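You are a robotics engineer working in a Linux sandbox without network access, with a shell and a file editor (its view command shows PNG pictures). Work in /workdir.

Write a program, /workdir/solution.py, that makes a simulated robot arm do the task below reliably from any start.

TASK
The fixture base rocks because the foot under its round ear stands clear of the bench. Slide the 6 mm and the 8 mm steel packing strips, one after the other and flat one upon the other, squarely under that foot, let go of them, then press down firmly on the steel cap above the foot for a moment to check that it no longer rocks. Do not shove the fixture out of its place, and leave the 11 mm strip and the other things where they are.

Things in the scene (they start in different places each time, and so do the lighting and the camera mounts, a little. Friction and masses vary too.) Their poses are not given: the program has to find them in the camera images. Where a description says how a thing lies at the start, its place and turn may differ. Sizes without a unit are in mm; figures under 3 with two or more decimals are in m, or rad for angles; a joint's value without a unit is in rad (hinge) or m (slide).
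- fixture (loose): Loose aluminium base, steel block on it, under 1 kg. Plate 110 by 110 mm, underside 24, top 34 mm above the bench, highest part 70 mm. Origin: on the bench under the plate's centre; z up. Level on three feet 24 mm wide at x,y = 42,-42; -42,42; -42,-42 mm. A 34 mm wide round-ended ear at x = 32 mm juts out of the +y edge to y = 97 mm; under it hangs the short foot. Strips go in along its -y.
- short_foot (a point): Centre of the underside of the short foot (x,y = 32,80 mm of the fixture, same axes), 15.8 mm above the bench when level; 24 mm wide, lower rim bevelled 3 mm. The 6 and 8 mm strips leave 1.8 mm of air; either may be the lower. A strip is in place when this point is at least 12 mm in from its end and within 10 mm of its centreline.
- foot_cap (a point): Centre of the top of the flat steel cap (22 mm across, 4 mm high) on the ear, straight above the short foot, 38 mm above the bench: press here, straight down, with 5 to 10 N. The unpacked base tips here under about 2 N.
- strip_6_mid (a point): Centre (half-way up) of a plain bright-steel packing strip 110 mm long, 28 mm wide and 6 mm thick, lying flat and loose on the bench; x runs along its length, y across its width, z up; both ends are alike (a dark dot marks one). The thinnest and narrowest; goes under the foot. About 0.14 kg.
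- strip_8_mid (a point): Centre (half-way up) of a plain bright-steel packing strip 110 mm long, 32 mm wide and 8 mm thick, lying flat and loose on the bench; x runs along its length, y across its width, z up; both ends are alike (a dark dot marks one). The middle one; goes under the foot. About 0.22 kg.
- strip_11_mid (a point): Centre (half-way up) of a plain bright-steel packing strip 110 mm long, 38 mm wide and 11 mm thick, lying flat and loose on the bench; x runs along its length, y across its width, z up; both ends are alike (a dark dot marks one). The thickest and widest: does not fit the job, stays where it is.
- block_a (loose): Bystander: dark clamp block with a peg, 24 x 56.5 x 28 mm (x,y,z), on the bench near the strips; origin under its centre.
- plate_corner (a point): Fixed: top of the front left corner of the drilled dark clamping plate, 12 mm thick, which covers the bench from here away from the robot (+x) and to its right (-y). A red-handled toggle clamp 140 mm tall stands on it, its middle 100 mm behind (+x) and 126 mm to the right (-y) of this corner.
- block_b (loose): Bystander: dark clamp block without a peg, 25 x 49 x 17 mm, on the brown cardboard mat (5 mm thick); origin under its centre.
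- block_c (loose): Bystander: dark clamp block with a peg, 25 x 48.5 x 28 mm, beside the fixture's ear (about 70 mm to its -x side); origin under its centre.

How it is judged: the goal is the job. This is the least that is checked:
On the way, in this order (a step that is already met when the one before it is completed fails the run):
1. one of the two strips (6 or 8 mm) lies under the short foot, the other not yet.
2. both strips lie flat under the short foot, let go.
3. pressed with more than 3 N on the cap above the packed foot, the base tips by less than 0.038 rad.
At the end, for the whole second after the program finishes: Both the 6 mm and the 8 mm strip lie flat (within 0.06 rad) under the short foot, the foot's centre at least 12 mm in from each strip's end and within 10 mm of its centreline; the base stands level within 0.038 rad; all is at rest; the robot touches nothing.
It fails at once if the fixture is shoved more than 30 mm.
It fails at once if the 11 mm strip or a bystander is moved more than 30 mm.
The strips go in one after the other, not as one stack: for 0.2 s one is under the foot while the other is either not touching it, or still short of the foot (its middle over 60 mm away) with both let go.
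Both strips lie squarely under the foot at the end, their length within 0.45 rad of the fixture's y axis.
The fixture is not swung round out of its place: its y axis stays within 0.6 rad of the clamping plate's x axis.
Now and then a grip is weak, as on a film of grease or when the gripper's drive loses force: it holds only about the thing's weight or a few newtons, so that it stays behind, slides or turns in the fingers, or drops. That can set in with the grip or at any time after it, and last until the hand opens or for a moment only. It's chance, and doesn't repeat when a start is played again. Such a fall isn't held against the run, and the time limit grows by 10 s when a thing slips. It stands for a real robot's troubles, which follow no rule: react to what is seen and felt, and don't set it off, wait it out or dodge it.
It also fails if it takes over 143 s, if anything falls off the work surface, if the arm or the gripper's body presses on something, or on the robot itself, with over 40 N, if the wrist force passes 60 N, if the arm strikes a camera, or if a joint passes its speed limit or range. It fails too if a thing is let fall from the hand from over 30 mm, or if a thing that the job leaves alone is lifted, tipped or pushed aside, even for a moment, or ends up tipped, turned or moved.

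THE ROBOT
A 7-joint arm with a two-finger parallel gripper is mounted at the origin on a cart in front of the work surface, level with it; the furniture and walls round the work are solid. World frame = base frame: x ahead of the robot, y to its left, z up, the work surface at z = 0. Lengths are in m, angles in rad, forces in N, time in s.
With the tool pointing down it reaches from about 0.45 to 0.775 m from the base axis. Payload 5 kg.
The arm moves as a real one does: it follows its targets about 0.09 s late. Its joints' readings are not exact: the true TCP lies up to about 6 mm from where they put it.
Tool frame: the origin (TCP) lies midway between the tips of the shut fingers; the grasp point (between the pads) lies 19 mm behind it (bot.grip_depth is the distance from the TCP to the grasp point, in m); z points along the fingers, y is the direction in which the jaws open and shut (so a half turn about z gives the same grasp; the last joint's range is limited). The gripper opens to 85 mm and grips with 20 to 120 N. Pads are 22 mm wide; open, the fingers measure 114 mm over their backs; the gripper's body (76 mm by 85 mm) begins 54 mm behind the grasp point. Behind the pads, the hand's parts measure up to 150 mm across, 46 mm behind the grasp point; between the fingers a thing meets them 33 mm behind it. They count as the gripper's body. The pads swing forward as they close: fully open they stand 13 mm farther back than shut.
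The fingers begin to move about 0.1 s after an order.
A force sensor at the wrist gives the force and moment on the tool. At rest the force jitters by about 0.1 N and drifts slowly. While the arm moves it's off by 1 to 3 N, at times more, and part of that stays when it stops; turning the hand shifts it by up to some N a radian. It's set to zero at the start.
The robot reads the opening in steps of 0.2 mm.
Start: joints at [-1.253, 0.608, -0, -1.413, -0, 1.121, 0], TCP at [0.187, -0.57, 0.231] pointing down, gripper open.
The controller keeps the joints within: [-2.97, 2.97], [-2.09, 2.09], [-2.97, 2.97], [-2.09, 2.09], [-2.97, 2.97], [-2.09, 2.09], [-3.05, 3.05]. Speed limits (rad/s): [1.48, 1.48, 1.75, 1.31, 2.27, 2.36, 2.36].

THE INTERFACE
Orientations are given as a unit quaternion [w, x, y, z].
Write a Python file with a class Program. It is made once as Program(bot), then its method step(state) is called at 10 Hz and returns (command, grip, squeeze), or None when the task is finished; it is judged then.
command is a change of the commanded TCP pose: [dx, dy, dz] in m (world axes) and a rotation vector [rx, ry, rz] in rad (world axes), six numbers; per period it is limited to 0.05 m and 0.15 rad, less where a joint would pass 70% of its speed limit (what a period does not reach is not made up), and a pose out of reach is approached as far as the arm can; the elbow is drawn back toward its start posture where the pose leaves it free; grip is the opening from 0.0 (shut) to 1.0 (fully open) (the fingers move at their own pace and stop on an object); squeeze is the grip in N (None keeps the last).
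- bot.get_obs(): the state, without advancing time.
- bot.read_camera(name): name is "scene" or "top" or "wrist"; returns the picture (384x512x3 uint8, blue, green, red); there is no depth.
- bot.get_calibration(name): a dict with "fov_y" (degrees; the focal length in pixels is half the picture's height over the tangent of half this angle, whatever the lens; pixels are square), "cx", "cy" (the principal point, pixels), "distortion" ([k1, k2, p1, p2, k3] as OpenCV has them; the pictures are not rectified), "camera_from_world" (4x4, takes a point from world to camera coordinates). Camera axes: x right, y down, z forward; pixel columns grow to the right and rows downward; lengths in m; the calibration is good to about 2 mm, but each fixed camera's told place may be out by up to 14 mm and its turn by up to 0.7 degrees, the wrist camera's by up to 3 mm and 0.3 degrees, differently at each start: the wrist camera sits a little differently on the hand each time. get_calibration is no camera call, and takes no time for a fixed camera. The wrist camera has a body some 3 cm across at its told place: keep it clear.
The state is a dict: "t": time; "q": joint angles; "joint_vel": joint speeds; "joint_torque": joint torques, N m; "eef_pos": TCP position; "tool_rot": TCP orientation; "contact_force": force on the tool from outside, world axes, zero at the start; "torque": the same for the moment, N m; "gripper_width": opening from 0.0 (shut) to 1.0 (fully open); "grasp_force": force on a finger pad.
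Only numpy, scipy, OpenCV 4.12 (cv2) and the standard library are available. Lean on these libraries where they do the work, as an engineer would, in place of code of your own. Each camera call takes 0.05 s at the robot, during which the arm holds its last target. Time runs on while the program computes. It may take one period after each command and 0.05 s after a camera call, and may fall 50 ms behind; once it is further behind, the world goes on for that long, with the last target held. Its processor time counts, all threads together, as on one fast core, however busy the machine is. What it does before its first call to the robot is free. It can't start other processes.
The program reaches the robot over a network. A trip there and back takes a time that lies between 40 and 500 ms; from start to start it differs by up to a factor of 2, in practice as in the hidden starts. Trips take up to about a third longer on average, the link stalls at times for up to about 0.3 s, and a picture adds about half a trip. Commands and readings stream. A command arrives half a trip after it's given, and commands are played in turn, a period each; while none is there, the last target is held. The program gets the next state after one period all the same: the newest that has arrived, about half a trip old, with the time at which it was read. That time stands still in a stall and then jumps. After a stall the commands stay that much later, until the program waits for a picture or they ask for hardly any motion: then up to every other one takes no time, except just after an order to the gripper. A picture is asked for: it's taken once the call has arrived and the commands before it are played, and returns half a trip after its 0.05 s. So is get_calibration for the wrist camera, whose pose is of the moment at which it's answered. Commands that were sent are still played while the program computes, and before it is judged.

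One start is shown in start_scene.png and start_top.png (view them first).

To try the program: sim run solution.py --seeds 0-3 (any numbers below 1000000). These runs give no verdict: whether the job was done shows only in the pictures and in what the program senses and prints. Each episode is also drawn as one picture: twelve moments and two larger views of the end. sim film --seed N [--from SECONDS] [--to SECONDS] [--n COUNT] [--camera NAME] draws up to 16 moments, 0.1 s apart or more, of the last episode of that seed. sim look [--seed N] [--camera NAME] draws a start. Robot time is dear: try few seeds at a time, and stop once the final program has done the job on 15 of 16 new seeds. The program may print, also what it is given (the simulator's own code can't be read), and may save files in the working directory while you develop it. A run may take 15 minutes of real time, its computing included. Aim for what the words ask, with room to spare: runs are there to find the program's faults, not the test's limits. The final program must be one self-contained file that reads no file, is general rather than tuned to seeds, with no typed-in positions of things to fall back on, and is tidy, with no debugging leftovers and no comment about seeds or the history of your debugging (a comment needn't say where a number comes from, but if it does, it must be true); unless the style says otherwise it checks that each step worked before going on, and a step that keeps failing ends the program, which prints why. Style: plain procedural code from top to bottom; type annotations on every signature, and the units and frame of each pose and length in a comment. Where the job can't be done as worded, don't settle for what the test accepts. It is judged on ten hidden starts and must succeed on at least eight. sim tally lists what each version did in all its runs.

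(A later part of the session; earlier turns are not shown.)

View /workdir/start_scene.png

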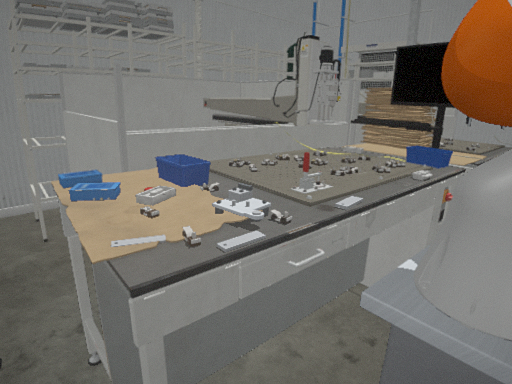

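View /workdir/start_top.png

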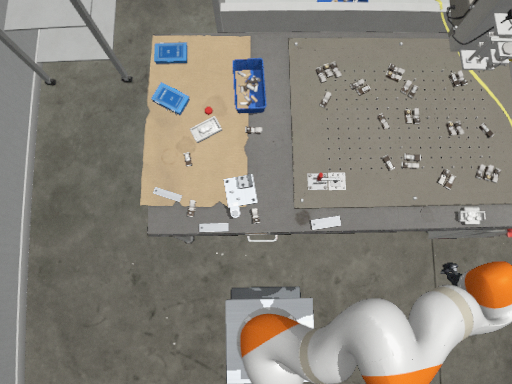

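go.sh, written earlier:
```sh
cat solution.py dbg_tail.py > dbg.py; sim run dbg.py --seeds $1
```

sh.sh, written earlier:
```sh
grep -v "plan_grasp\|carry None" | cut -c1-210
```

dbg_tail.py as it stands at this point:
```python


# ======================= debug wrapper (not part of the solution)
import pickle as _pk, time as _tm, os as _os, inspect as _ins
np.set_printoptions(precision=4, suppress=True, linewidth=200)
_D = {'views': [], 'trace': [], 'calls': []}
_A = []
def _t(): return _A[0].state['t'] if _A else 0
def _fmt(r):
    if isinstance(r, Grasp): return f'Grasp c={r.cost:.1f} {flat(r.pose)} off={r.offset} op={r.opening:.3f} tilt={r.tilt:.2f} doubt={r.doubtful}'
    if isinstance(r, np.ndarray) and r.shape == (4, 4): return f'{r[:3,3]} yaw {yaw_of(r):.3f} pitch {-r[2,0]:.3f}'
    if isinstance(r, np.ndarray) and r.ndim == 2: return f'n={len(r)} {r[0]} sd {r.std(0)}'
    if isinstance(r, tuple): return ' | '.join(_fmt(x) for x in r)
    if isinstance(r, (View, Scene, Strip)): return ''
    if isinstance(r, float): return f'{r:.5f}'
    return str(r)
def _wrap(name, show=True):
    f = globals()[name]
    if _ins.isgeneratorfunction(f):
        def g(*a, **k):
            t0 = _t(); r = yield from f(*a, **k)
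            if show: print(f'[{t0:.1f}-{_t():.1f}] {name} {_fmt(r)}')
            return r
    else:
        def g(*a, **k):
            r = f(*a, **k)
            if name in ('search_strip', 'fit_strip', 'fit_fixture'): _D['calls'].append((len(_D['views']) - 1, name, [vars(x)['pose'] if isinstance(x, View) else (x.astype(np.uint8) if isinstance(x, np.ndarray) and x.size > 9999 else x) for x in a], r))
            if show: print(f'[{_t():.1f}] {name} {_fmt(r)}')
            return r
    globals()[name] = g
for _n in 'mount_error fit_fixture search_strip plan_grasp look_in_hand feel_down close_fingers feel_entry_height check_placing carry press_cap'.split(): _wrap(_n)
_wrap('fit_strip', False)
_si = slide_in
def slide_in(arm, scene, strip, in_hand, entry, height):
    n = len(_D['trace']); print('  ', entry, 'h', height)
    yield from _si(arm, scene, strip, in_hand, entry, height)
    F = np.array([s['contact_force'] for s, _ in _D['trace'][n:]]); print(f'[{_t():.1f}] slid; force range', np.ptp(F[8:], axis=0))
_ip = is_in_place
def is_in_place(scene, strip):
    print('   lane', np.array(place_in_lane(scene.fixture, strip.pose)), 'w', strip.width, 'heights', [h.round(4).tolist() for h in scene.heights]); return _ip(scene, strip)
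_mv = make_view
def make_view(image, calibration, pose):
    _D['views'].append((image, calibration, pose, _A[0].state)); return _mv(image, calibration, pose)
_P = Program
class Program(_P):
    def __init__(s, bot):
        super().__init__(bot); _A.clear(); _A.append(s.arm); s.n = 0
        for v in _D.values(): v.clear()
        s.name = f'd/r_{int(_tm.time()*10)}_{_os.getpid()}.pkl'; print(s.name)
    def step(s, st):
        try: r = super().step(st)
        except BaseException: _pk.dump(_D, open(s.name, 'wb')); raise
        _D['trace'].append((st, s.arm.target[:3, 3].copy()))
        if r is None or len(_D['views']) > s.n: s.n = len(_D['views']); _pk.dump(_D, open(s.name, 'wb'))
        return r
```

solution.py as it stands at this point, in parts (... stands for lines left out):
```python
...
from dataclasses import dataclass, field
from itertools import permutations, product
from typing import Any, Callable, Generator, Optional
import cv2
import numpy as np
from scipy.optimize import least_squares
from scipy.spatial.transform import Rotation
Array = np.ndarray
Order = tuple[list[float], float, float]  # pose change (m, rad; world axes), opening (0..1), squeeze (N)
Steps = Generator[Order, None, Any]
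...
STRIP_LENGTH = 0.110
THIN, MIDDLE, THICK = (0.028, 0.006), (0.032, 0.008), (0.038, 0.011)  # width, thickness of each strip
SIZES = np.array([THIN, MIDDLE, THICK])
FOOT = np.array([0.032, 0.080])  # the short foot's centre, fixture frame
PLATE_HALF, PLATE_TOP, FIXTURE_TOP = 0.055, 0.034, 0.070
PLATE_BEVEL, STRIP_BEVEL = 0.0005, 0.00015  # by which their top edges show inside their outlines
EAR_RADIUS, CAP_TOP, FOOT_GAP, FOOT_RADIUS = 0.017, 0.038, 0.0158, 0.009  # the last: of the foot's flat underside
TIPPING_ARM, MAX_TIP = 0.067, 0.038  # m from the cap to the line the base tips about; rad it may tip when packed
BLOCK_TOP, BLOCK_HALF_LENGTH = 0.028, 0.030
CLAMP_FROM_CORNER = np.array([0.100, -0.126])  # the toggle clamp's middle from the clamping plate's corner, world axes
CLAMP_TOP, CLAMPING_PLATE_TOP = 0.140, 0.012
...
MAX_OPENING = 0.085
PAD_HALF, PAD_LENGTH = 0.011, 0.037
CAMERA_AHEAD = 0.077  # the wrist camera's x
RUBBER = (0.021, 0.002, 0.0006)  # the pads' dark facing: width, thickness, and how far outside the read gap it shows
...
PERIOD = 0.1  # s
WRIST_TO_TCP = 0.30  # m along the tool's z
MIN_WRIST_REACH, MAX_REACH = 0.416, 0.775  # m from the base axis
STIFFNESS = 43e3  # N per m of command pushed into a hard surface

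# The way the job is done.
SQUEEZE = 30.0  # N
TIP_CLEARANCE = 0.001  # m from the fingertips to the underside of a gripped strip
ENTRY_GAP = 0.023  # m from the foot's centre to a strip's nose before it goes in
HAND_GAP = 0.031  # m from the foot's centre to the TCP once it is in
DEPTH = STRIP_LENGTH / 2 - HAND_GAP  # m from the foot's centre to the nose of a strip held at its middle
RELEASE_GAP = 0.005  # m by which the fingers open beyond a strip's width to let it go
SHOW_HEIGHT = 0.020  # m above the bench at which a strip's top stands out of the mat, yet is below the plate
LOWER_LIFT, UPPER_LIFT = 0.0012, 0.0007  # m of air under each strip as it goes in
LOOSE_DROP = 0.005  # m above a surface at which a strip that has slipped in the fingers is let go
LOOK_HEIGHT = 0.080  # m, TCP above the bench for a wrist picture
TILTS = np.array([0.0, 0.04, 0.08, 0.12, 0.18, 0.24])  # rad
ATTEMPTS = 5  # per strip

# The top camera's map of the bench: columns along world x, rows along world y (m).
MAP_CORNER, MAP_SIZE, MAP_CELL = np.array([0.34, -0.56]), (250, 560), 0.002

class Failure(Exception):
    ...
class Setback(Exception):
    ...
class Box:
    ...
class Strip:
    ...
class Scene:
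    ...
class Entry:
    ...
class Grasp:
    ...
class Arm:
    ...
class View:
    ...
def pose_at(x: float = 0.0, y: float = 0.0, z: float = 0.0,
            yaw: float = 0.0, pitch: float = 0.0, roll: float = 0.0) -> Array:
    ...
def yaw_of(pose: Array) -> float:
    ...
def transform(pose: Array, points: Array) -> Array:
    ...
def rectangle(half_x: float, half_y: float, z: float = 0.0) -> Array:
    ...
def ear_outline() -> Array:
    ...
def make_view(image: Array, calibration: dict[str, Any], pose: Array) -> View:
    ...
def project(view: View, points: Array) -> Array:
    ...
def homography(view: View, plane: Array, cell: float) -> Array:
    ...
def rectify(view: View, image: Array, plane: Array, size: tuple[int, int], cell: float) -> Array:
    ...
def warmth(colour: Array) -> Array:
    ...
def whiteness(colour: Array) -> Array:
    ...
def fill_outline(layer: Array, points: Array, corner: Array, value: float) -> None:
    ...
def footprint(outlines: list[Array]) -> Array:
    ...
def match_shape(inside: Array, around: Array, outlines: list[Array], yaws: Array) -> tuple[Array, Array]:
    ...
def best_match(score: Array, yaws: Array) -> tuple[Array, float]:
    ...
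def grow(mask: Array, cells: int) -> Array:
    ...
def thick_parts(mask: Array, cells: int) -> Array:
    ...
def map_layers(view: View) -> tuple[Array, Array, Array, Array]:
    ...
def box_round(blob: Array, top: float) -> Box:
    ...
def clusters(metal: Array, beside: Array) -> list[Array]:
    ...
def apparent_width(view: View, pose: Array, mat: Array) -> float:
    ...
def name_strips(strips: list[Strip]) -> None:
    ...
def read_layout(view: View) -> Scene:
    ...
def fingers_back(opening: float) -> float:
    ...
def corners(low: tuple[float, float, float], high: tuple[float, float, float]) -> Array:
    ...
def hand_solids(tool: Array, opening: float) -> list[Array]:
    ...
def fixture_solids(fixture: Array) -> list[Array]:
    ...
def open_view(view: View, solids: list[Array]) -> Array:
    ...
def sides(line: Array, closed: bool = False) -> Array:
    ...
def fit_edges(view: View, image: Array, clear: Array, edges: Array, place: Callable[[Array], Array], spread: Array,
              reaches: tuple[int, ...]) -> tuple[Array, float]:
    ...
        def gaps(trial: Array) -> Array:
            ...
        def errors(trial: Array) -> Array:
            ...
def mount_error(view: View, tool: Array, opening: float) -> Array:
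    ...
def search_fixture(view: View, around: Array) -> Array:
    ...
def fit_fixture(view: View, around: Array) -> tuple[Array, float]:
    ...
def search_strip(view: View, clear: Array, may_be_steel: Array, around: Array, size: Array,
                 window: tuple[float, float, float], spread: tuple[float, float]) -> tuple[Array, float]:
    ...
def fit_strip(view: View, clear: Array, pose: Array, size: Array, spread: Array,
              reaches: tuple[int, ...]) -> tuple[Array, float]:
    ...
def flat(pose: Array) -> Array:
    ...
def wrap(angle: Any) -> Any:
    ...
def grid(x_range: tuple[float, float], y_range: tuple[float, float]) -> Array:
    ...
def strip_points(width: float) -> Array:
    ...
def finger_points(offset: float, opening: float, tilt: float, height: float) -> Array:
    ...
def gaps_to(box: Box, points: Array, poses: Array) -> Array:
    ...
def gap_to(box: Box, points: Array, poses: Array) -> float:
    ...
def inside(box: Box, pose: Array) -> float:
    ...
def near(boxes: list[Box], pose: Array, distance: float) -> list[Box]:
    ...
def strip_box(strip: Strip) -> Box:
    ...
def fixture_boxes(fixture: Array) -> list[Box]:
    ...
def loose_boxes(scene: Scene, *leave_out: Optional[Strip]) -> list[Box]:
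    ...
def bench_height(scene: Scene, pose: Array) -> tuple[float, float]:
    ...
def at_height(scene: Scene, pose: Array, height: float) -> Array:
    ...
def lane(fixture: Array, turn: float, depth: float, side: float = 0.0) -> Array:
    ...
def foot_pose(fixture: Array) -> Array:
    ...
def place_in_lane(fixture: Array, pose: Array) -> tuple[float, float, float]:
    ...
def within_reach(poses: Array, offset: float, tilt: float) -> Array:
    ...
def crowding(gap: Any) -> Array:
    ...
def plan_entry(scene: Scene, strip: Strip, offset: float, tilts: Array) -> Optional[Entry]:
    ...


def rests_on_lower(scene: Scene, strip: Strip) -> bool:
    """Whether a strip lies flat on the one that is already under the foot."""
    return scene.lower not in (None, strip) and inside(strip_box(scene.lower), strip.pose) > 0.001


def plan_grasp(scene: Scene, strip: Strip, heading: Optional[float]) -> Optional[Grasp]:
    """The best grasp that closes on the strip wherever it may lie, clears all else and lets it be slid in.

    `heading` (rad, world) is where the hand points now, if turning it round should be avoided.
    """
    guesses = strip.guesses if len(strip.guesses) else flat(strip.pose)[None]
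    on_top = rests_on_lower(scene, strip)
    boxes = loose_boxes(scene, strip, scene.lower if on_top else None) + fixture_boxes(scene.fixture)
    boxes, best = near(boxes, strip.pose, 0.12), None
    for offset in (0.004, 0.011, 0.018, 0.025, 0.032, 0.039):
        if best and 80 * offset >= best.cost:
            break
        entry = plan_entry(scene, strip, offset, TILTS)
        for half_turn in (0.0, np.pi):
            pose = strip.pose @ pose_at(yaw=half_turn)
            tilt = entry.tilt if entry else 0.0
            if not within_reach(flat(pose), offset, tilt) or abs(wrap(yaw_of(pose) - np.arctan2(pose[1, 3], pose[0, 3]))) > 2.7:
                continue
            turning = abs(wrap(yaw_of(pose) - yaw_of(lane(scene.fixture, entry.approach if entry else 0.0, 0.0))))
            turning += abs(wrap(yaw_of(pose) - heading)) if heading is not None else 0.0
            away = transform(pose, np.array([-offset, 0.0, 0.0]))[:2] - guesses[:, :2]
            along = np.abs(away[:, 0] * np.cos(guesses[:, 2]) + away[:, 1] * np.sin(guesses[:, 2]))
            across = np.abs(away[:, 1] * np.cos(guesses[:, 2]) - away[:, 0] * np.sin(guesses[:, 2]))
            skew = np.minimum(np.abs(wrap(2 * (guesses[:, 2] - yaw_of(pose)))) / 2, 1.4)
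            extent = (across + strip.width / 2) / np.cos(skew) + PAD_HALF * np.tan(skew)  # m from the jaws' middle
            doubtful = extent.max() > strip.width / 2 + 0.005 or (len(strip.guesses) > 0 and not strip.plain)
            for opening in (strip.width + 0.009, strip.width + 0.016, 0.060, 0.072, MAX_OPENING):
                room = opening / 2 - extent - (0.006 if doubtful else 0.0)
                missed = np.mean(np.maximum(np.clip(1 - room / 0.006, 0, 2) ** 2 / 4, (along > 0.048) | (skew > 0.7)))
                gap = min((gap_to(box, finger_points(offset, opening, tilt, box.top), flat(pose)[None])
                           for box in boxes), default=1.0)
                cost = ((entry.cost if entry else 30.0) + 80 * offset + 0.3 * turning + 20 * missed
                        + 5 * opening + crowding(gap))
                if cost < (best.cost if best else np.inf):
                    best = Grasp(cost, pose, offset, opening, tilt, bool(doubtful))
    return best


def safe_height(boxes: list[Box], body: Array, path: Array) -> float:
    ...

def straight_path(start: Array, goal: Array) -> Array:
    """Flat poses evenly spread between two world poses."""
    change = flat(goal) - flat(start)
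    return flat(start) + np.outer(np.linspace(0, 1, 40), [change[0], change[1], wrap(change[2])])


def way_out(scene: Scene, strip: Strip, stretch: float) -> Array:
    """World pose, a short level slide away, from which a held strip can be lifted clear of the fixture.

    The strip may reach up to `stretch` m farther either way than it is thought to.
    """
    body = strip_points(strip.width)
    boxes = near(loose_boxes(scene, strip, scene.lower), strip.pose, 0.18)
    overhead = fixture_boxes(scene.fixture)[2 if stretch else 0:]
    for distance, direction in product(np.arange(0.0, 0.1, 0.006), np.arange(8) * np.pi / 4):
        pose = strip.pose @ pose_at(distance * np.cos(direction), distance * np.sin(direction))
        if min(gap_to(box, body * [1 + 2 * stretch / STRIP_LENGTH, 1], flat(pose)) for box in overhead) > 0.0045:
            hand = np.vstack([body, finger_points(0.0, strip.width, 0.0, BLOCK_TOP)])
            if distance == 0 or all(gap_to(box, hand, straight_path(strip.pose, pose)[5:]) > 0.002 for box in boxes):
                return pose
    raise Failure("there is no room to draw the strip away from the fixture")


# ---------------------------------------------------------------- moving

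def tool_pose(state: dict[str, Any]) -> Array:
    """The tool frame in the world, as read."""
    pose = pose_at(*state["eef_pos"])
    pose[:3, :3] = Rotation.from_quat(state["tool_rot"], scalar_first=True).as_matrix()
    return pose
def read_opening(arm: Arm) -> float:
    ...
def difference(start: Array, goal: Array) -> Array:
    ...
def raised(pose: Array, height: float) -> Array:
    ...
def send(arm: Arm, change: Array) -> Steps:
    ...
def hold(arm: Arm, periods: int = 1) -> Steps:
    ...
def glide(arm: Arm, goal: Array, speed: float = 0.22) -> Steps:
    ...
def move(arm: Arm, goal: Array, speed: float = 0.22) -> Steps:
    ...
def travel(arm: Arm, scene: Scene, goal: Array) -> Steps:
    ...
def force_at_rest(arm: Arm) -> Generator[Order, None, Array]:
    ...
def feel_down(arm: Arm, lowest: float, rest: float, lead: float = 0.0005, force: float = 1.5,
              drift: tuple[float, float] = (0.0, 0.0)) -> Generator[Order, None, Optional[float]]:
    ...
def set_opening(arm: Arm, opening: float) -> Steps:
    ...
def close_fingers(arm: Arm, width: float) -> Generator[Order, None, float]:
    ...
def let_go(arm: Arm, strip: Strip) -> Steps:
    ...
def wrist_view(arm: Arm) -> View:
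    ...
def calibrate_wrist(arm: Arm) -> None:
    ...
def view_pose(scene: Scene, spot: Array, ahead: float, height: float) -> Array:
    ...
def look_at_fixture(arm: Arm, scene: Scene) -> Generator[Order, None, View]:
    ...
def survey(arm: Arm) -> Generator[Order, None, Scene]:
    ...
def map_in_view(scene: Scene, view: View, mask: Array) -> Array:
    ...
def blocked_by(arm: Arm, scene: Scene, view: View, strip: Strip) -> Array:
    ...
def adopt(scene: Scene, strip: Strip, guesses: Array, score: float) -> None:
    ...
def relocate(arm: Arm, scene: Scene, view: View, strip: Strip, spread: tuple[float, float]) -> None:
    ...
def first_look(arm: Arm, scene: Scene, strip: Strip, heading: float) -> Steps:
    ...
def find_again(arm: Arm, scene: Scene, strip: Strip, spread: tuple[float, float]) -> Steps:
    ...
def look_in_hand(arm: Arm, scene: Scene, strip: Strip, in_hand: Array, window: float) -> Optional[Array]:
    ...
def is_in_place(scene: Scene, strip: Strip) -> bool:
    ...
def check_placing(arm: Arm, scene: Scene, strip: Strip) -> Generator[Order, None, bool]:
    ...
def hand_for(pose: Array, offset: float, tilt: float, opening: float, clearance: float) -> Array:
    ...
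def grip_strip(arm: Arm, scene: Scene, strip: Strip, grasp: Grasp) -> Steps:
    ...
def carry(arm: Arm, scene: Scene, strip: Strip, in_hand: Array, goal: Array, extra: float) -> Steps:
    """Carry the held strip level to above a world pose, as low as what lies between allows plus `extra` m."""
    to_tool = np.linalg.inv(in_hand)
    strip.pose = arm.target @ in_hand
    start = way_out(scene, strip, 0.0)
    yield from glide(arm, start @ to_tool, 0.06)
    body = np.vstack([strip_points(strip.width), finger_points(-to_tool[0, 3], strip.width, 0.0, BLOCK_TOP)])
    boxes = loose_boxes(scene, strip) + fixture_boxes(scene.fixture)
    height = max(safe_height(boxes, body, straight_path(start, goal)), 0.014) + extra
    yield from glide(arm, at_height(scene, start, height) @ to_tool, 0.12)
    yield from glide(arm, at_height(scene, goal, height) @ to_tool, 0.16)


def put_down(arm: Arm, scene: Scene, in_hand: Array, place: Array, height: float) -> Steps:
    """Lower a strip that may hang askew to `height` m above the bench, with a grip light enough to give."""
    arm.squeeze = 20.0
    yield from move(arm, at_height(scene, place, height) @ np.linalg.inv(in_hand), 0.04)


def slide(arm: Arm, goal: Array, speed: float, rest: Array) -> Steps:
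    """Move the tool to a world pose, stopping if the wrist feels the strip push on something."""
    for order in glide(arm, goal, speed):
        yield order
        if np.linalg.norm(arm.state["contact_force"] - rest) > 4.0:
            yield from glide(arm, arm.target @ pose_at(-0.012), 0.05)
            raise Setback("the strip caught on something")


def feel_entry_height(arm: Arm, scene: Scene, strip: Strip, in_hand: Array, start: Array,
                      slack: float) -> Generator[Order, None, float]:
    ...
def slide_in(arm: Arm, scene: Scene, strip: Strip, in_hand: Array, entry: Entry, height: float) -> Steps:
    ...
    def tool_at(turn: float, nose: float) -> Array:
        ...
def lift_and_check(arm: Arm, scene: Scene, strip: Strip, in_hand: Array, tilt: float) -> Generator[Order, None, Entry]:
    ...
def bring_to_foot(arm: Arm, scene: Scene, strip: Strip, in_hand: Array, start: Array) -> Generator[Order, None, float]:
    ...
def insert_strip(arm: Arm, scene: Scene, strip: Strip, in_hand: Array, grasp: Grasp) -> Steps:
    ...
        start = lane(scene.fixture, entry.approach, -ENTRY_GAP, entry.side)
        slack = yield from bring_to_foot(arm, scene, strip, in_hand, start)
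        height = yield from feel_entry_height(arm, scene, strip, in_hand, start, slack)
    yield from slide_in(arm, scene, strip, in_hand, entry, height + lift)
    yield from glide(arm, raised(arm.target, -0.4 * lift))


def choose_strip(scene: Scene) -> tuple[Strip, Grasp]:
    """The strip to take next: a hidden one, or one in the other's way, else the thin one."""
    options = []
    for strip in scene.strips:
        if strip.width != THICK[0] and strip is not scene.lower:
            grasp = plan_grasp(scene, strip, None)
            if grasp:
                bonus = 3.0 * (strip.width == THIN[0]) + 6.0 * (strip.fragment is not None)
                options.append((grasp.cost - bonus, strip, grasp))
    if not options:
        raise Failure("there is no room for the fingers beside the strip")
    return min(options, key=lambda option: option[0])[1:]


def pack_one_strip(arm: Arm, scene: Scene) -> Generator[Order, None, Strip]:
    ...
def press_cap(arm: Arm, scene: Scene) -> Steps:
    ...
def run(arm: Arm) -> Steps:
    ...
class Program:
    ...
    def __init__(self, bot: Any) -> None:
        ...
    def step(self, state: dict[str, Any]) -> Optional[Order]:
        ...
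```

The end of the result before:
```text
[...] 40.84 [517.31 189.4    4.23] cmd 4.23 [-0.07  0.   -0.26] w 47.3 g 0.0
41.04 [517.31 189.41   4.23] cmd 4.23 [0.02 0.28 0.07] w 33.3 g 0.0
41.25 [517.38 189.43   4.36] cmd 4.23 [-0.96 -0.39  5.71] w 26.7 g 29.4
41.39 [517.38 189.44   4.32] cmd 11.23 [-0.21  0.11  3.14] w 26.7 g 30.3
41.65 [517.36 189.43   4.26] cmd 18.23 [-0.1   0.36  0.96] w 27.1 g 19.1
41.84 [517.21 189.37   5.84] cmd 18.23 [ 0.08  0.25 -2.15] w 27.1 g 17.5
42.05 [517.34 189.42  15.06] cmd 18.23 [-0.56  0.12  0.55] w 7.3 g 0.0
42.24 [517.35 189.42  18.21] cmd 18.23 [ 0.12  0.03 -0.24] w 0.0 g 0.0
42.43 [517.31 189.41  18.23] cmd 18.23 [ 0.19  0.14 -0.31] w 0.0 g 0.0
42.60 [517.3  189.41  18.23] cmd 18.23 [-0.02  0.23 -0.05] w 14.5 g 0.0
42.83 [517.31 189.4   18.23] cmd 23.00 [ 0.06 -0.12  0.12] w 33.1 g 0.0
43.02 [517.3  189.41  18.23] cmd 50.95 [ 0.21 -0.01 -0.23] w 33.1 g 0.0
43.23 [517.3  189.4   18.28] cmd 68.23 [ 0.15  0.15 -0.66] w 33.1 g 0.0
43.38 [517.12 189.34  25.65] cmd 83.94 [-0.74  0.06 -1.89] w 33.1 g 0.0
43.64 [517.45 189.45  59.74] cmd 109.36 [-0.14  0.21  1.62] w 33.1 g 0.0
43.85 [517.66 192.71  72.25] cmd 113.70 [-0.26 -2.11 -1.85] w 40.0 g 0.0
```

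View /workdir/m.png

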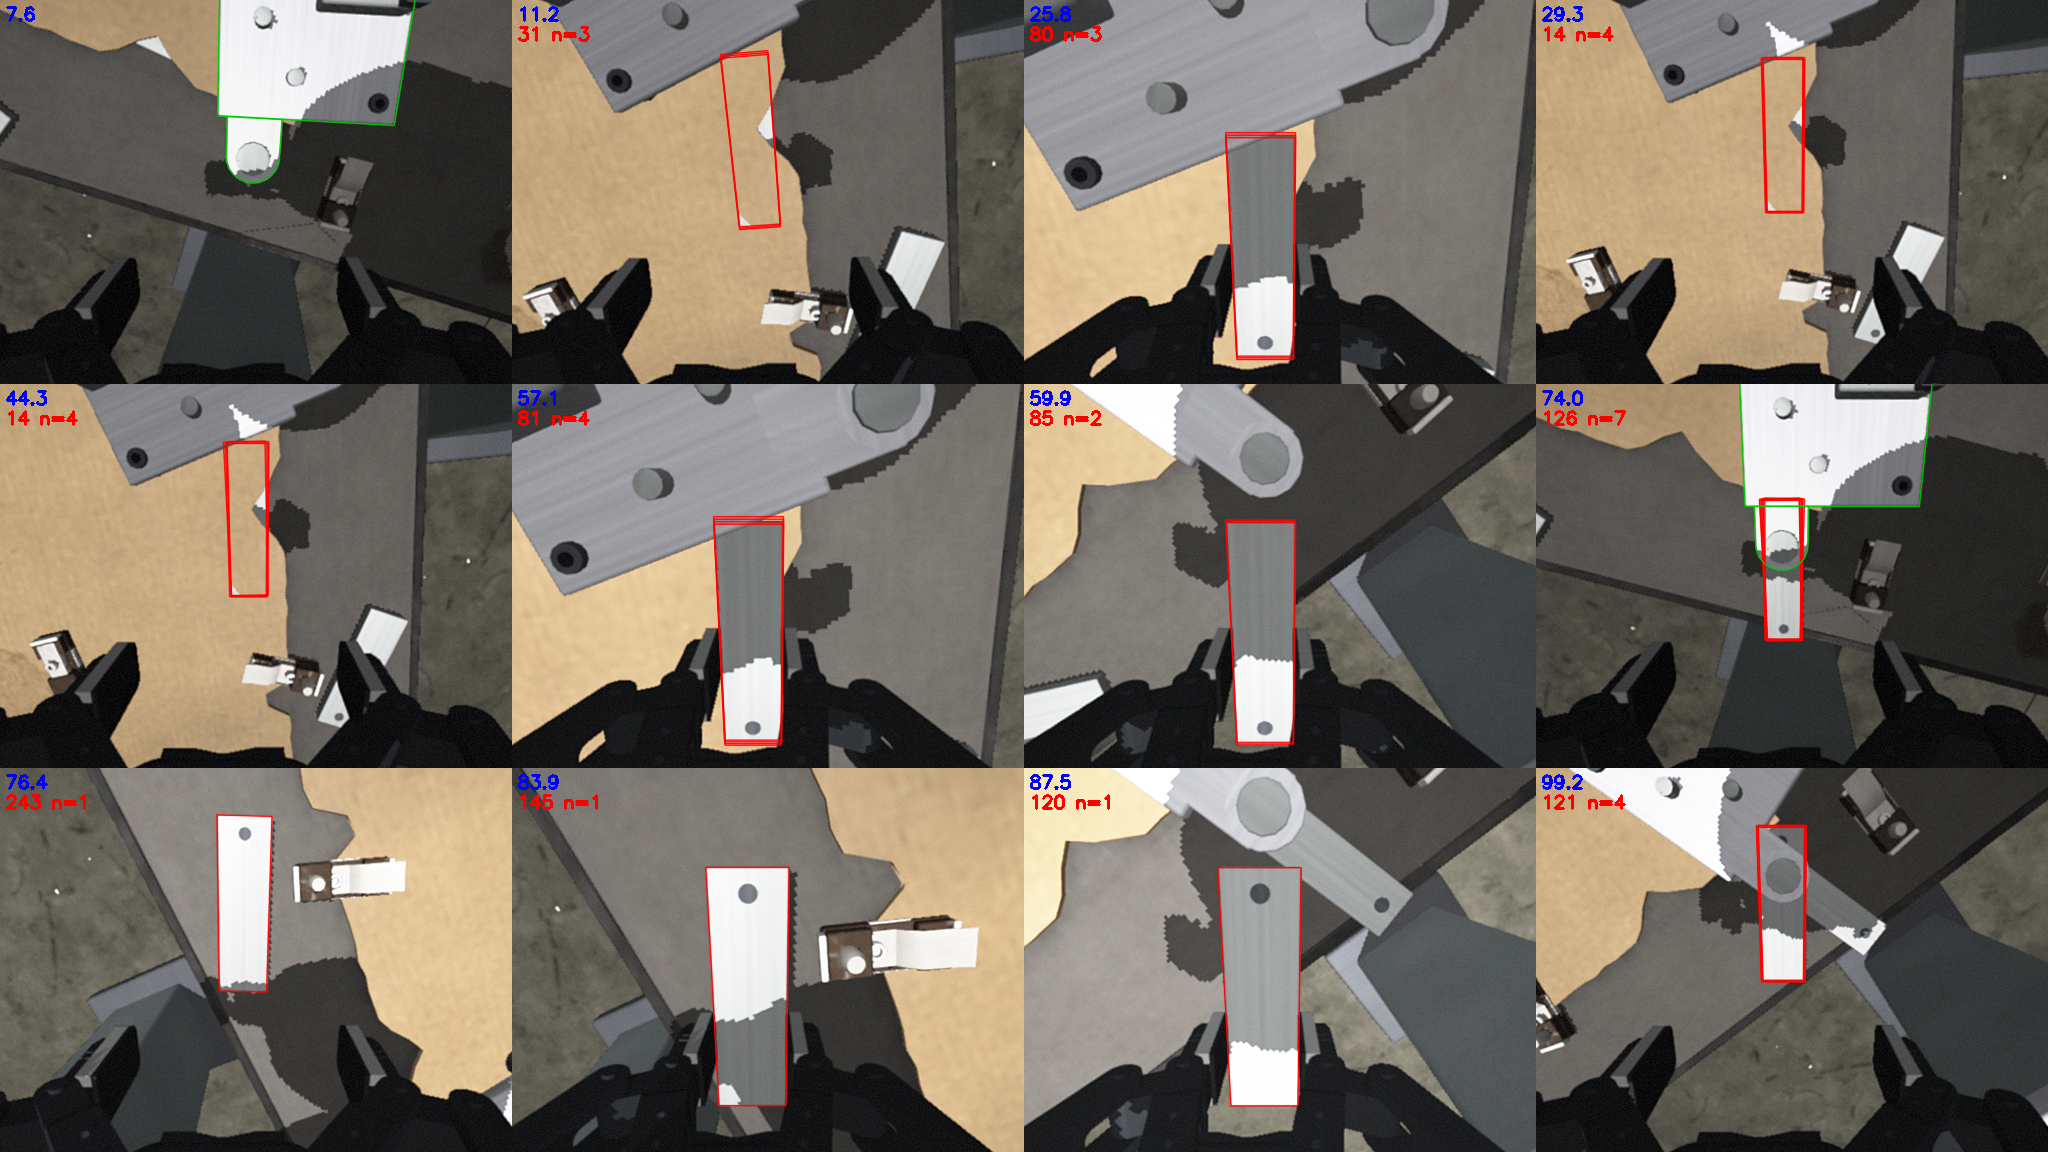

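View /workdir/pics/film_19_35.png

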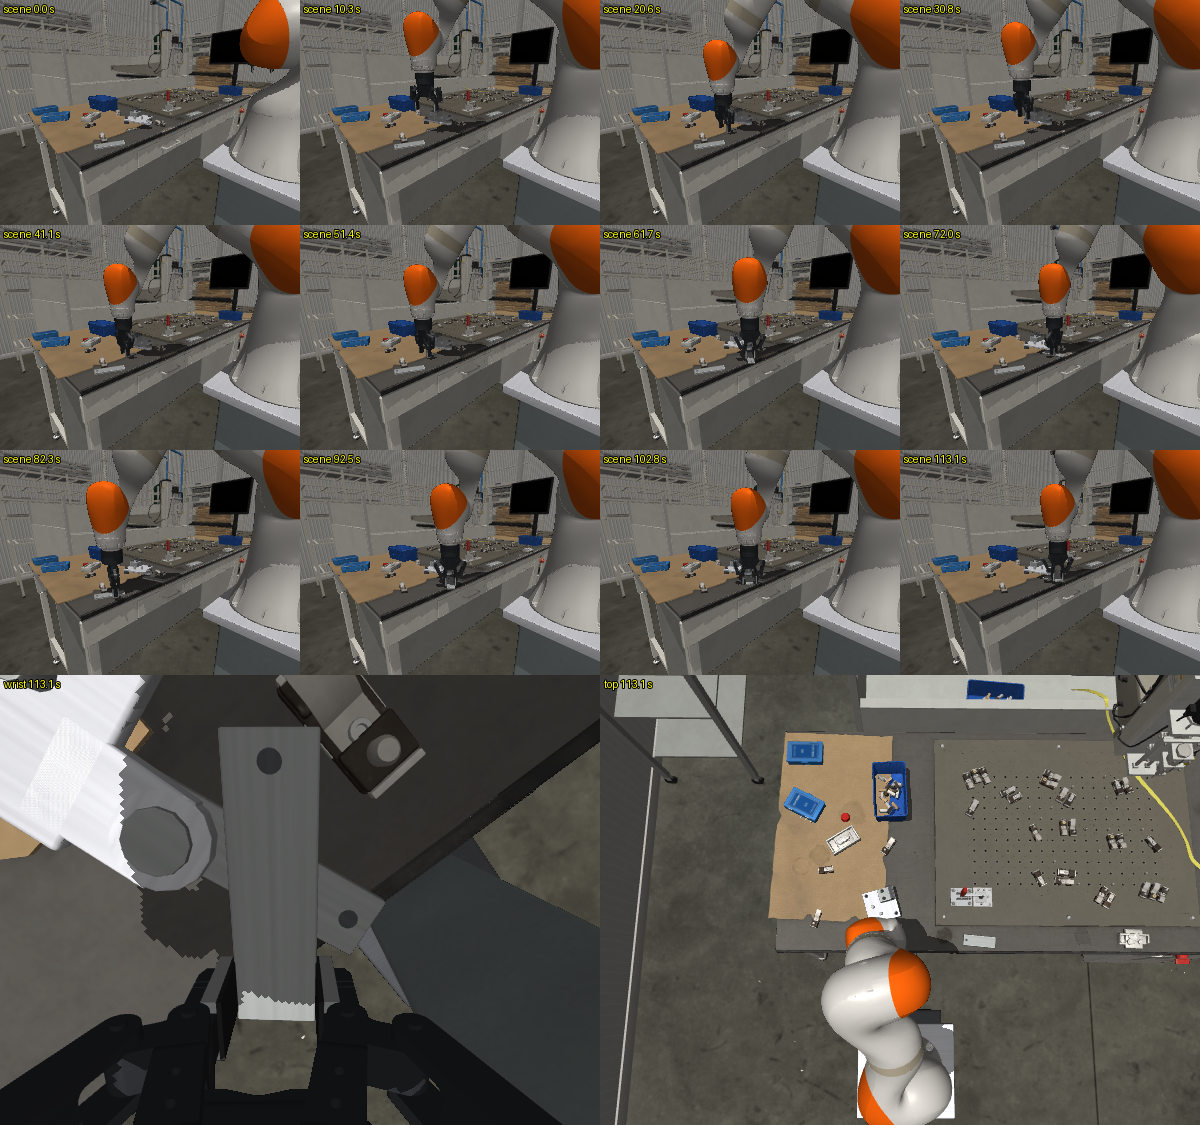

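```bash
cd /workdir && cat > e.py <<'EOF'
exec(open('ed.py').read())
rep('''ENTRY_GAP = 0.023  # m from the foot's centre to a strip's nose before it goes in
''','''ENTRY_GAP = 0.023  # m from the foot's centre to a strip's nose as it is lowered past the ear
TOUCH_GAP = 0.016  # m from the foot's centre to that nose as it touches down
''')
rep('''LOOK_HEIGHT =''','''MAX_DROOP = 0.06  # rad by which a held strip may seem out of level
LOOK_HEIGHT =''')
rep('''def plan_grasp(''','''def leans_on_lower(scene: Scene, strip: Strip) -> bool:
    """Whether a strip has one end on the bench and the other up on the strip that is under the foot."""
    if scene.lower in (None, strip) or rests_on_lower(scene, strip):
        return False
    return gap_to(strip_box(scene.lower), strip_points(strip.width), flat(strip.pose)) < -0.002


def plan_grasp(''')
rep('''    boxes, best = near(boxes, strip.pose, 0.12), None
''','''    boxes, best = near(boxes, strip.pose, 0.12), None
    drawn_back = pose_at(-0.060 * leans_on_lower(scene, strip))
''')
rep('''            tilt = entry.tilt if entry else 0.0
            if not within_reach(flat(pose), offset, tilt) or abs(wrap(yaw_of(pose) - np.arctan2(pose[1, 3], pose[0, 3]))) > 2.7:
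                continue
''','''            tilts = TILTS[TILTS >= (entry.tilt if entry else 0.0)]
            tilt = next((t for t in tilts if within_reach(flat(pose @ drawn_back), offset, t)), None)
            if tilt is None or abs(wrap(yaw_of(pose) - np.arctan2(pose[1, 3], pose[0, 3]))) > 2.7:
                continue
''')
rep('''0.3 * turning + 20 * missed
                        + 5 * opening + crowding(gap))''','''0.3 * turning + 20 * missed
                        + 30 * (tilt - tilts[0]) + 5 * opening + crowding(gap))''')
cut('def way_out(','# ---------------------------------------------------------------- moving','''def way_out(scene: Scene, strip: Strip, in_hand: Array, stretch: float) -> Array:
    """World pose, a short level slide away, from which a held strip can be lifted clear of the fixture.

    `in_hand` is its pose in the tool frame. It may reach up to `stretch` m farther either way than it is thought to.
    """
    body = strip_points(strip.width)
    hand = np.vstack([body, finger_points(-np.linalg.inv(in_hand)[0, 3], strip.width, 0.0, BLOCK_TOP)])
    wrist = np.linalg.inv(in_hand) @ pose_at(z=-WRIST_TO_TCP)
    boxes = near(loose_boxes(scene, strip, scene.lower), strip.pose, 0.18)
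    overhead = fixture_boxes(scene.fixture)[2 if stretch else 0:]
    directions = np.pi + np.arange(1 if stretch and leans_on_lower(scene, strip) else 8) * np.pi / 4  # backward first
    for distance, direction in product(np.arange(0.0, 0.1, 0.006), directions):
        pose = strip.pose @ pose_at(distance * np.cos(direction), distance * np.sin(direction))
        if min(gap_to(box, body * [1 + 2 * stretch / STRIP_LENGTH, 1], flat(pose)) for box in overhead) < 0.0045:
            continue
        if distance == 0 or (np.hypot(*(pose @ wrist)[:2, 3]) > MIN_WRIST_REACH - 0.004 and all(
                gap_to(box, hand, straight_path(strip.pose, pose)[5:]) > 0.002 for box in boxes)):
            return pose
    raise Failure("there is no room to draw the strip away from the fixture")


''')
rep('way_out(scene, strip, 0.0)','way_out(scene, strip, in_hand, 0.0)')
cut('def slide(','def choose_strip(','''def set_aside(arm: Arm, scene: Scene, strip: Strip, in_hand: Array, start: Array) -> Steps:
    """Put down a strip held at the foot: at the world pose `start` if it can lie flat there, else where it lay."""
    if scene.lower and inside(strip_box(scene.lower), start) > 0.004:
        place, level = start, scene.lower.thickness
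    else:
        place, level = start if not scene.lower and start[0, 3] > scene.front + 0.010 else strip.home, 0.0
    yield from carry(arm, scene, strip, in_hand, place, 0.0 if place is start else 0.015)
    yield from put_down(arm, scene, in_hand, place, level + LOOSE_DROP)


def feel_entry_height(arm: Arm, scene: Scene, in_hand: Array, start: Array,
                      slack: float) -> Generator[Order, None, float]:
    """Touch the held strip down just ahead of the world pose `start`, from `slack` m higher than need be.

    Returns the world z (m) of its underside, by `in_hand` (tool frame), at which it would rest under the foot.
    """
    level = scene.lower.thickness if scene.lower else 0.0
    bench, doubt = bench_height(scene, start)
    above, to_tool = at_height(scene, start, level + doubt + slack), np.linalg.inv(in_hand)
    yield from glide(arm, above @ to_tool, 0.05)
    yield from move(arm, above @ pose_at(ENTRY_GAP - TOUCH_GAP) @ to_tool, 0.05)
    rest = yield from force_at_rest(arm)

    # Only a corner may meet the lower strip, and pushing on that would turn the held strip in the fingers.
    lowest = arm.target[2, 3] - 2 * doubt - slack - (0.0 if scene.lower else 0.001)
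    touched = yield from feel_down(arm, lowest, rest[2], 0.00045, 1.2)
    height = (tool_pose(arm.state) @ in_hand)[2, 3]
    if touched and not scene.lower and abs(height - bench) < doubt:  # any more, and it has moved in the fingers
        scene.heights.append(np.array([*start[:2, 3], height]))
    return height if touched or scene.lower else bench


def slide(arm: Arm, goal: Array, speed: float, rest: Array) -> Generator[Order, None, bool]:
    """Move the tool to a world pose; False if it stopped because the wrist force strayed from `rest` (N, world)."""
    for order in glide(arm, goal, speed):
        yield order
        if np.linalg.norm(arm.state["contact_force"] - rest) > 4.0:
            return False
    return True


def slide_in(arm: Arm, scene: Scene, in_hand: Array, entry: Entry, height: float) -> Generator[Order, None, bool]:
    """Slide the held strip under the foot from where it rests at a world z (m), swing it square, and lower it.

    If it catches on something, it is drawn back and the result is False.
    """
    lift = UPPER_LIFT if scene.lower else LOWER_LIFT
    reached = place_in_lane(scene.fixture, arm.target @ in_hand)[1]
    stops = [(entry.approach, reached, 0.03)]  # turn (rad) and depth (m) in the lane, and speed (m/s) to there
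    if scene.lower and reached < -0.002:  # slowly past the foot's rim, where the upper strip has least room
        stops.append((entry.approach, -0.002, 0.012))
    pieces = int(np.ceil(abs(entry.skew - entry.approach) / 0.35))
    stops += [(turn, entry.depth, 0.03) for turn in np.linspace(entry.approach, entry.skew, pieces + 1)]
    path = [raised(lane(scene.fixture, turn, depth, entry.side), height + lift - scene.fixture[2, 3])
            @ np.linalg.inv(in_hand) for turn, depth, _ in stops]

    yield from glide(arm, raised(arm.target, path[0][2, 3] - arm.target[2, 3]))
    yield from move(arm, path[0], 0.03)
    rest = yield from force_at_rest(arm)
    for index in range(1, len(path)):
        if not (yield from slide(arm, path[index], stops[index][2], rest)):
            print(f"{arm.state['t']:.0f} s: the strip caught on something")
            for pose in reversed(path[:index]):
                yield from glide(arm, pose, 0.04)
            return False
    yield from move(arm, path[-1])
    yield from glide(arm, raised(arm.target, -0.4 * lift))
    return True


def lift_and_check(arm: Arm, scene: Scene, strip: Strip, in_hand: Array, tilt: float) -> Generator[Order, None, Entry]:
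    """Raise the strip just gripped into view, correct `in_hand` (tool frame) by what shows, and plan its way in."""
    leans, on_top = leans_on_lower(scene, strip), rests_on_lower(scene, strip)
    clear = way_out(scene, strip, in_hand, 0.001 + np.ptp(strip.guesses[:, :2], axis=0).max() / 2)
    if not np.allclose(clear, strip.pose):
        yield from glide(arm, raised(arm.target, UPPER_LIFT))
        yield from glide(arm, raised(clear, UPPER_LIFT) @ np.linalg.inv(in_hand), 0.04)
    yield from move(arm, at_height(scene, clear, SHOW_HEIGHT - strip.thickness) @ np.linalg.inv(in_hand), 0.04)
    change = look_in_hand(arm, scene, strip, in_hand, 0.050)
    if change is not None:
        in_hand[:] = in_hand @ pose_at(change[0])
    strip.pose = arm.target @ in_hand
    if strip.home is None:
        strip.home = strip.pose
    offset = -np.linalg.inv(in_hand)[0, 3]
    level = change is not None and abs(change[1]) < 0.002 and abs(change[2]) < MAX_DROOP and not leans
    entry = plan_entry(scene, strip, offset, np.array([tilt])) if level and offset < 0.043 else None
    if entry:
        return entry
    if leans or on_top:
        yield from carry(arm, scene, strip, in_hand, strip.home, 0.010)
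    yield from put_down(arm, scene, in_hand, arm.target @ in_hand, 0.002 if level or leans else LOOSE_DROP)
    raise Setback("the strip is held at the wrong place along it" if level else "the strip is not level in the fingers")


def bring_to_foot(arm: Arm, scene: Scene, strip: Strip, in_hand: Array, start: Array) -> Generator[Order, None, float]:
    """Carry the strip to above the world pose `start` and check the hold; returns how far (m) it may hang too low."""
    yield from carry(arm, scene, strip, in_hand, start, 0.0)
    yield from move(arm, arm.target)
    change = look_in_hand(arm, scene, strip, in_hand, 0.030)
    if change is not None and abs(change[0]) < 0.003 and change[1] > -0.002 and abs(change[2]) < MAX_DROOP:
        return 0.0005 + max(-change[1], 0.0) + STRIP_LENGTH / 2 * abs(change[2])
    if change is not None:
        in_hand[:] = in_hand @ pose_at(change[0])
    yield from set_aside(arm, scene, strip, in_hand, start)
    raise Setback("the strip shifted in the fingers")


def insert_strip(arm: Arm, scene: Scene, strip: Strip, in_hand: Array, grasp: Grasp) -> Steps:
    """Take a strip just gripped (`in_hand` is its pose in the tool frame) to its place under the foot."""
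    turn, depth, side = place_in_lane(scene.fixture, strip.pose)
    entry = plan_entry(scene, strip, grasp.offset, np.array([grasp.tilt]))
    if (entry and strip.plain and (not scene.lower or rests_on_lower(scene, strip))
            and abs(turn - entry.skew) < 0.5 and abs(side) < 0.012 and depth > -0.04):
        entry.approach = turn  # it lies at the foot already, and at the right height
        if (yield from slide_in(arm, scene, in_hand, entry, strip.pose[2, 3])):
            return
        strip.pose = arm.target @ in_hand
    entry = yield from lift_and_check(arm, scene, strip, in_hand, grasp.tilt)
    start = lane(scene.fixture, entry.approach, -ENTRY_GAP, entry.side)
    for _ in range(2):
        slack = yield from bring_to_foot(arm, scene, strip, in_hand, start)
        height = yield from feel_entry_height(arm, scene, in_hand, start, slack)
        if (yield from slide_in(arm, scene, in_hand, entry, height)):
            return
    yield from set_aside(arm, scene, strip, in_hand, start)
    raise Setback("the strip does not slide in freely")


''')
done()
s=open('dbg_tail.py').read()
s=s.replace('def slide_in(arm, scene, strip, in_hand, entry, height):','def slide_in(arm, scene, in_hand, entry, height):').replace("yield from _si(arm, scene, strip, in_hand, entry, height)","r = yield from _si(arm, scene, in_hand, entry, height)").replace("np.ptp(F[8:], axis=0))","np.ptp(F[10:], axis=0)); return r").replace("print('  ', entry, 'h', height)","print('   entry', np.array(list(vars(entry).values())), 'h', round(height,5))")
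open('dbg_tail.py','w').write(s)
EOF
python3 e.py;  bash go.sh 35,38,5,51 | tee log.txt | bash sh.sh | grep -v "mount_err\|search_strip"
```

```text
seed 35: ran (83.55 s, 1.68 s of it while the program computed)
  peaks (forces smoothed over 0.04 s; joint_speed as a share of its limit): {'wrist_N': 19.42, 'joint_speed': 0.53}
  printed:
    d/r_17992199419_3895.pkl
    [7.6] fit_fixture [0.5477 0.0847 0.0026] yaw 1.838 pitch -0.000 | 0.28700
    [14.3-22.4] feel_down -0.00159
    [23.1-24.3] close_fingers 0.02673
    [25.2] look_in_hand [ 0.0016 -0.0007 -0.0346]
    [28.2] look_in_hand [-0.0012 -0.0004  0.0117]
    [30.6-35.7] feel_down 0.00366
    [28.2-35.7] feel_entry_height 0.00311
       entry [ 0.95   -0.95    0.      0.      0.0296  0.    ] h 0.00311
    [40.6] slid; force range [1.1733 1.5329 1.3047]
    [42.7] fit_fixture [0.5477 0.0847 0.0026] yaw 1.837 pitch -0.000 | 0.29300
       lane [0.0039 0.0281 0.0006] w 0.028 heights [[0.5179, 0.1904, 0.0037], [0.4015, 0.1437, 0.0031]]
    [41.7-42.7] check_placing True
    [47.8-49.6] feel_down 0.00068
    [50.3-51.2] close_fingers 0.03081
    [52.1] look_in_hand [ 0.0005 -0.0004  0.0075]
    [55.6] look_in_hand [ 0.0001 -0.0003  0.013 ]
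    [57.7-60.5] feel_down None
    [55.6-60.5] feel_entry_height 0.00878
       entry [ 1.1912 -0.95    0.      0.0006  0.0425  0.    ] h 0.00878
    [66.5] slid; force range [1.5097 1.7488 1.0275]
    [68.7] fit_fixture [0.5476 0.0848 0.0026] yaw 1.837 pitch -0.000 | 0.28800
       lane [-0.0245  0.0321  0.0001] w 0.032 heights [[0.5179, 0.1904, 0.0037], [0.4015, 0.1437, 0.0031], [0.4309, 0.3011, 0.0036]]
    [67.6-68.7] check_placing True
    [71.6-74.0] feel_down 0.04089
    [74.0-76.3] feel_down None
    pressed with 6.6 N: the cap gave 1.6 mm and then stood firm
    [68.7-80.0] press_cap None
    [81.4] fit_fixture [0.5476 0.085  0.0025] yaw 1.837 pitch -0.000 | 0.28600
       lane [-0.0246  0.0316 -0.0001] w 0.032 heights [[0.5179, 0.1904, 0.0037], [0.4015, 0.1437, 0.0031], [0.4309, 0.3011, 0.0036]]
    [80.3-81.4] check_placing True
    done: both strips lie under the foot
seed 38: ran (75.75 s, 0.97 s of it while the program computed)
  peaks (forces smoothed over 0.04 s; joint_speed as a share of its limit): {'wrist_N': 12.75, 'joint_speed': 0.69}
  printed:
    d/r_17992199419_3901.pkl
    [5.5] fit_fixture [0.5819 0.0363 0.003 ] yaw 1.637 pitch -0.000 | 0.30300
    [14.1-16.4] feel_down 0.00142
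    [17.0-18.1] close_fingers 0.02673
    [19.2] look_in_hand [ 0.001   0.0012 -0.0087]
    [23.2] look_in_hand [-0.0007 -0.0002  0.0076]
    [25.7-30.7] feel_down 0.00358
    [23.2-30.7] feel_entry_height 0.00303
       entry [0.    0.    0.    0.    0.029 0.   ] h 0.00303
    [33.5] slid; force range [1.0037 0.7636 0.9453]
    [35.6] fit_fixture [0.582  0.0372 0.0028] yaw 1.637 pitch -0.000 | 0.28000
       lane [-0.0003  0.0279 -0.0009] w 0.028 heights [[0.4284, -0.3365, 0.0037], [0.4221, 0.0578, 0.003]]
    [34.5-35.6] check_placing True
    [41.5-44.5] feel_down 0.00122
    [45.2-46.1] close_fingers 0.03081
    [47.0] look_in_hand [ 0.001  -0.0004  0.005 ]
    [50.6] look_in_hand [-0.0002 -0.0002  0.0063]
    [53.1-54.7] feel_down 0.00947
    [50.6-54.7] feel_entry_height 0.00926
       entry [ 0.354   0.      0.     -0.0009  0.029   0.    ] h 0.00926
    [58.4] slid; force range [0.9553 1.1217 0.8963]
    [60.5] fit_fixture [0.5821 0.0369 0.0028] yaw 1.638 pitch -0.000 | 0.27900
       lane [-0.0126  0.0284 -0.0014] w 0.032 heights [[0.4284, -0.3365, 0.0037], [0.4221, 0.0578, 0.003], [0.4817, 0.3787, 0.0041]]
    [59.5-60.5] check_placing True
    [63.4-66.1] feel_down 0.04113
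    [66.1-68.5] feel_down None
    pressed with 6.2 N: the cap gave 1.6 mm and then stood firm
    [60.5-72.2] press_cap None
    [73.6] fit_fixture [0.5822 0.0371 0.0027] yaw 1.637 pitch -0.000 | 0.28000
       lane [-0.0122  0.0283 -0.0016] w 0.032 heights [[0.4284, -0.3365, 0.0037], [0.4221, 0.0578, 0.003], [0.4817, 0.3787, 0.0041]]
    [72.6-73.6] check_placing True
    done: both strips lie under the foot
seed 5: ran (84.43 s, 2.45 s of it while the program computed)
  peaks (forces smoothed over 0.04 s; joint_speed as a share of its limit): {'wrist_N': 15.42, 'joint_speed': 0.7}
  printed:
    d/r_17992199419_3899.pkl
    [6.0] fit_fixture [0.6561 0.0489 0.0037] yaw 1.479 pitch -0.000 | 0.27700
    [13.4-16.8] feel_down 0.00143
    [17.5-18.6] close_fingers 0.02673
    [19.5] look_in_hand [ 0.0014 -0.001  -0.0138]
    [22.8] look_in_hand [-0.0001 -0.0013 -0.0276]
    [25.3-31.6] feel_down 0.00419
    [22.8-31.6] feel_entry_height 0.00363
       entry [2.464  0.3    0.     0.     0.0294 0.    ] h 0.00363
    [35.5] slid; force range [1.588  1.6401 1.3013]
    [37.8] fit_fixture [0.656  0.0495 0.0037] yaw 1.478 pitch -0.000 | 0.28300
       lane [ 0.0013  0.0294 -0.0007] w 0.028 heights [[0.451, 0.3003, 0.0037], [0.503, 0.0721, 0.0036]]
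    [36.6-37.8] check_placing True
    [46.4-49.2] feel_down 0.00037
    [50.0-51.0] close_fingers 0.03081
    [52.0] look_in_hand [-0.0004  0.0003  0.009 ]
    [55.4] look_in_hand [ 0.     -0.0008 -0.0226]
    [57.9-61.7] feel_down 0.00983
    [55.4-61.7] feel_entry_height 0.00962
       entry [ 2.8862  0.3     0.     -0.0007  0.0276  0.    ] h 0.00962
    [66.1] slid; force range [1.2598 1.5893 1.0591]
    [68.3] fit_fixture [0.6562 0.0495 0.0036] yaw 1.476 pitch -0.000 | 0.25500
       lane [ 0.0015  0.0274 -0.0012] w 0.032 heights [[0.451, 0.3003, 0.0037], [0.503, 0.0721, 0.0036], [0.4303, -0.2112, 0.0033]]
    [67.2-68.3] check_placing True
    [71.2-73.8] feel_down 0.04170
    [73.8-76.3] feel_down None
    pressed with 6.4 N: the cap gave 1.7 mm and then stood firm
    [68.3-80.9] press_cap None
    [82.3] fit_fixture [0.6561 0.0494 0.0037] yaw 1.476 pitch -0.000 | 0.24900
       lane [ 0.0004  0.0274 -0.0014] w 0.032 heights [[0.451, 0.3003, 0.0037], [0.503, 0.0721, 0.0036], [0.4303, -0.2112, 0.0033]]
    [81.2-82.3] check_placing True
    done: both strips lie under the foot
seed 51: ran (13.12 s, 1.38 s of it while the program computed)
  peaks (forces smoothed over 0.04 s; joint_speed as a share of its limit): {'wrist_N': 2.51, 'joint_speed': 0.48}
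  printed:
    d/r_17992199419_3902.pkl
    [7.8] fit_fixture [0.5584 0.0139 0.0028] yaw 1.939 pitch -0.000 | 0.26200
    stopped: there is no room for the fingers beside the strip
seed 5 drawn, picture: /workdir/pics/film_23_5.png
seed 35 drawn, picture: /workdir/pics/film_23_35.png
seed 38 drawn, picture: /workdir/pics/film_23_38.png
seed 51 drawn, picture: /workdir/pics/film_23_51.png
4 run
```

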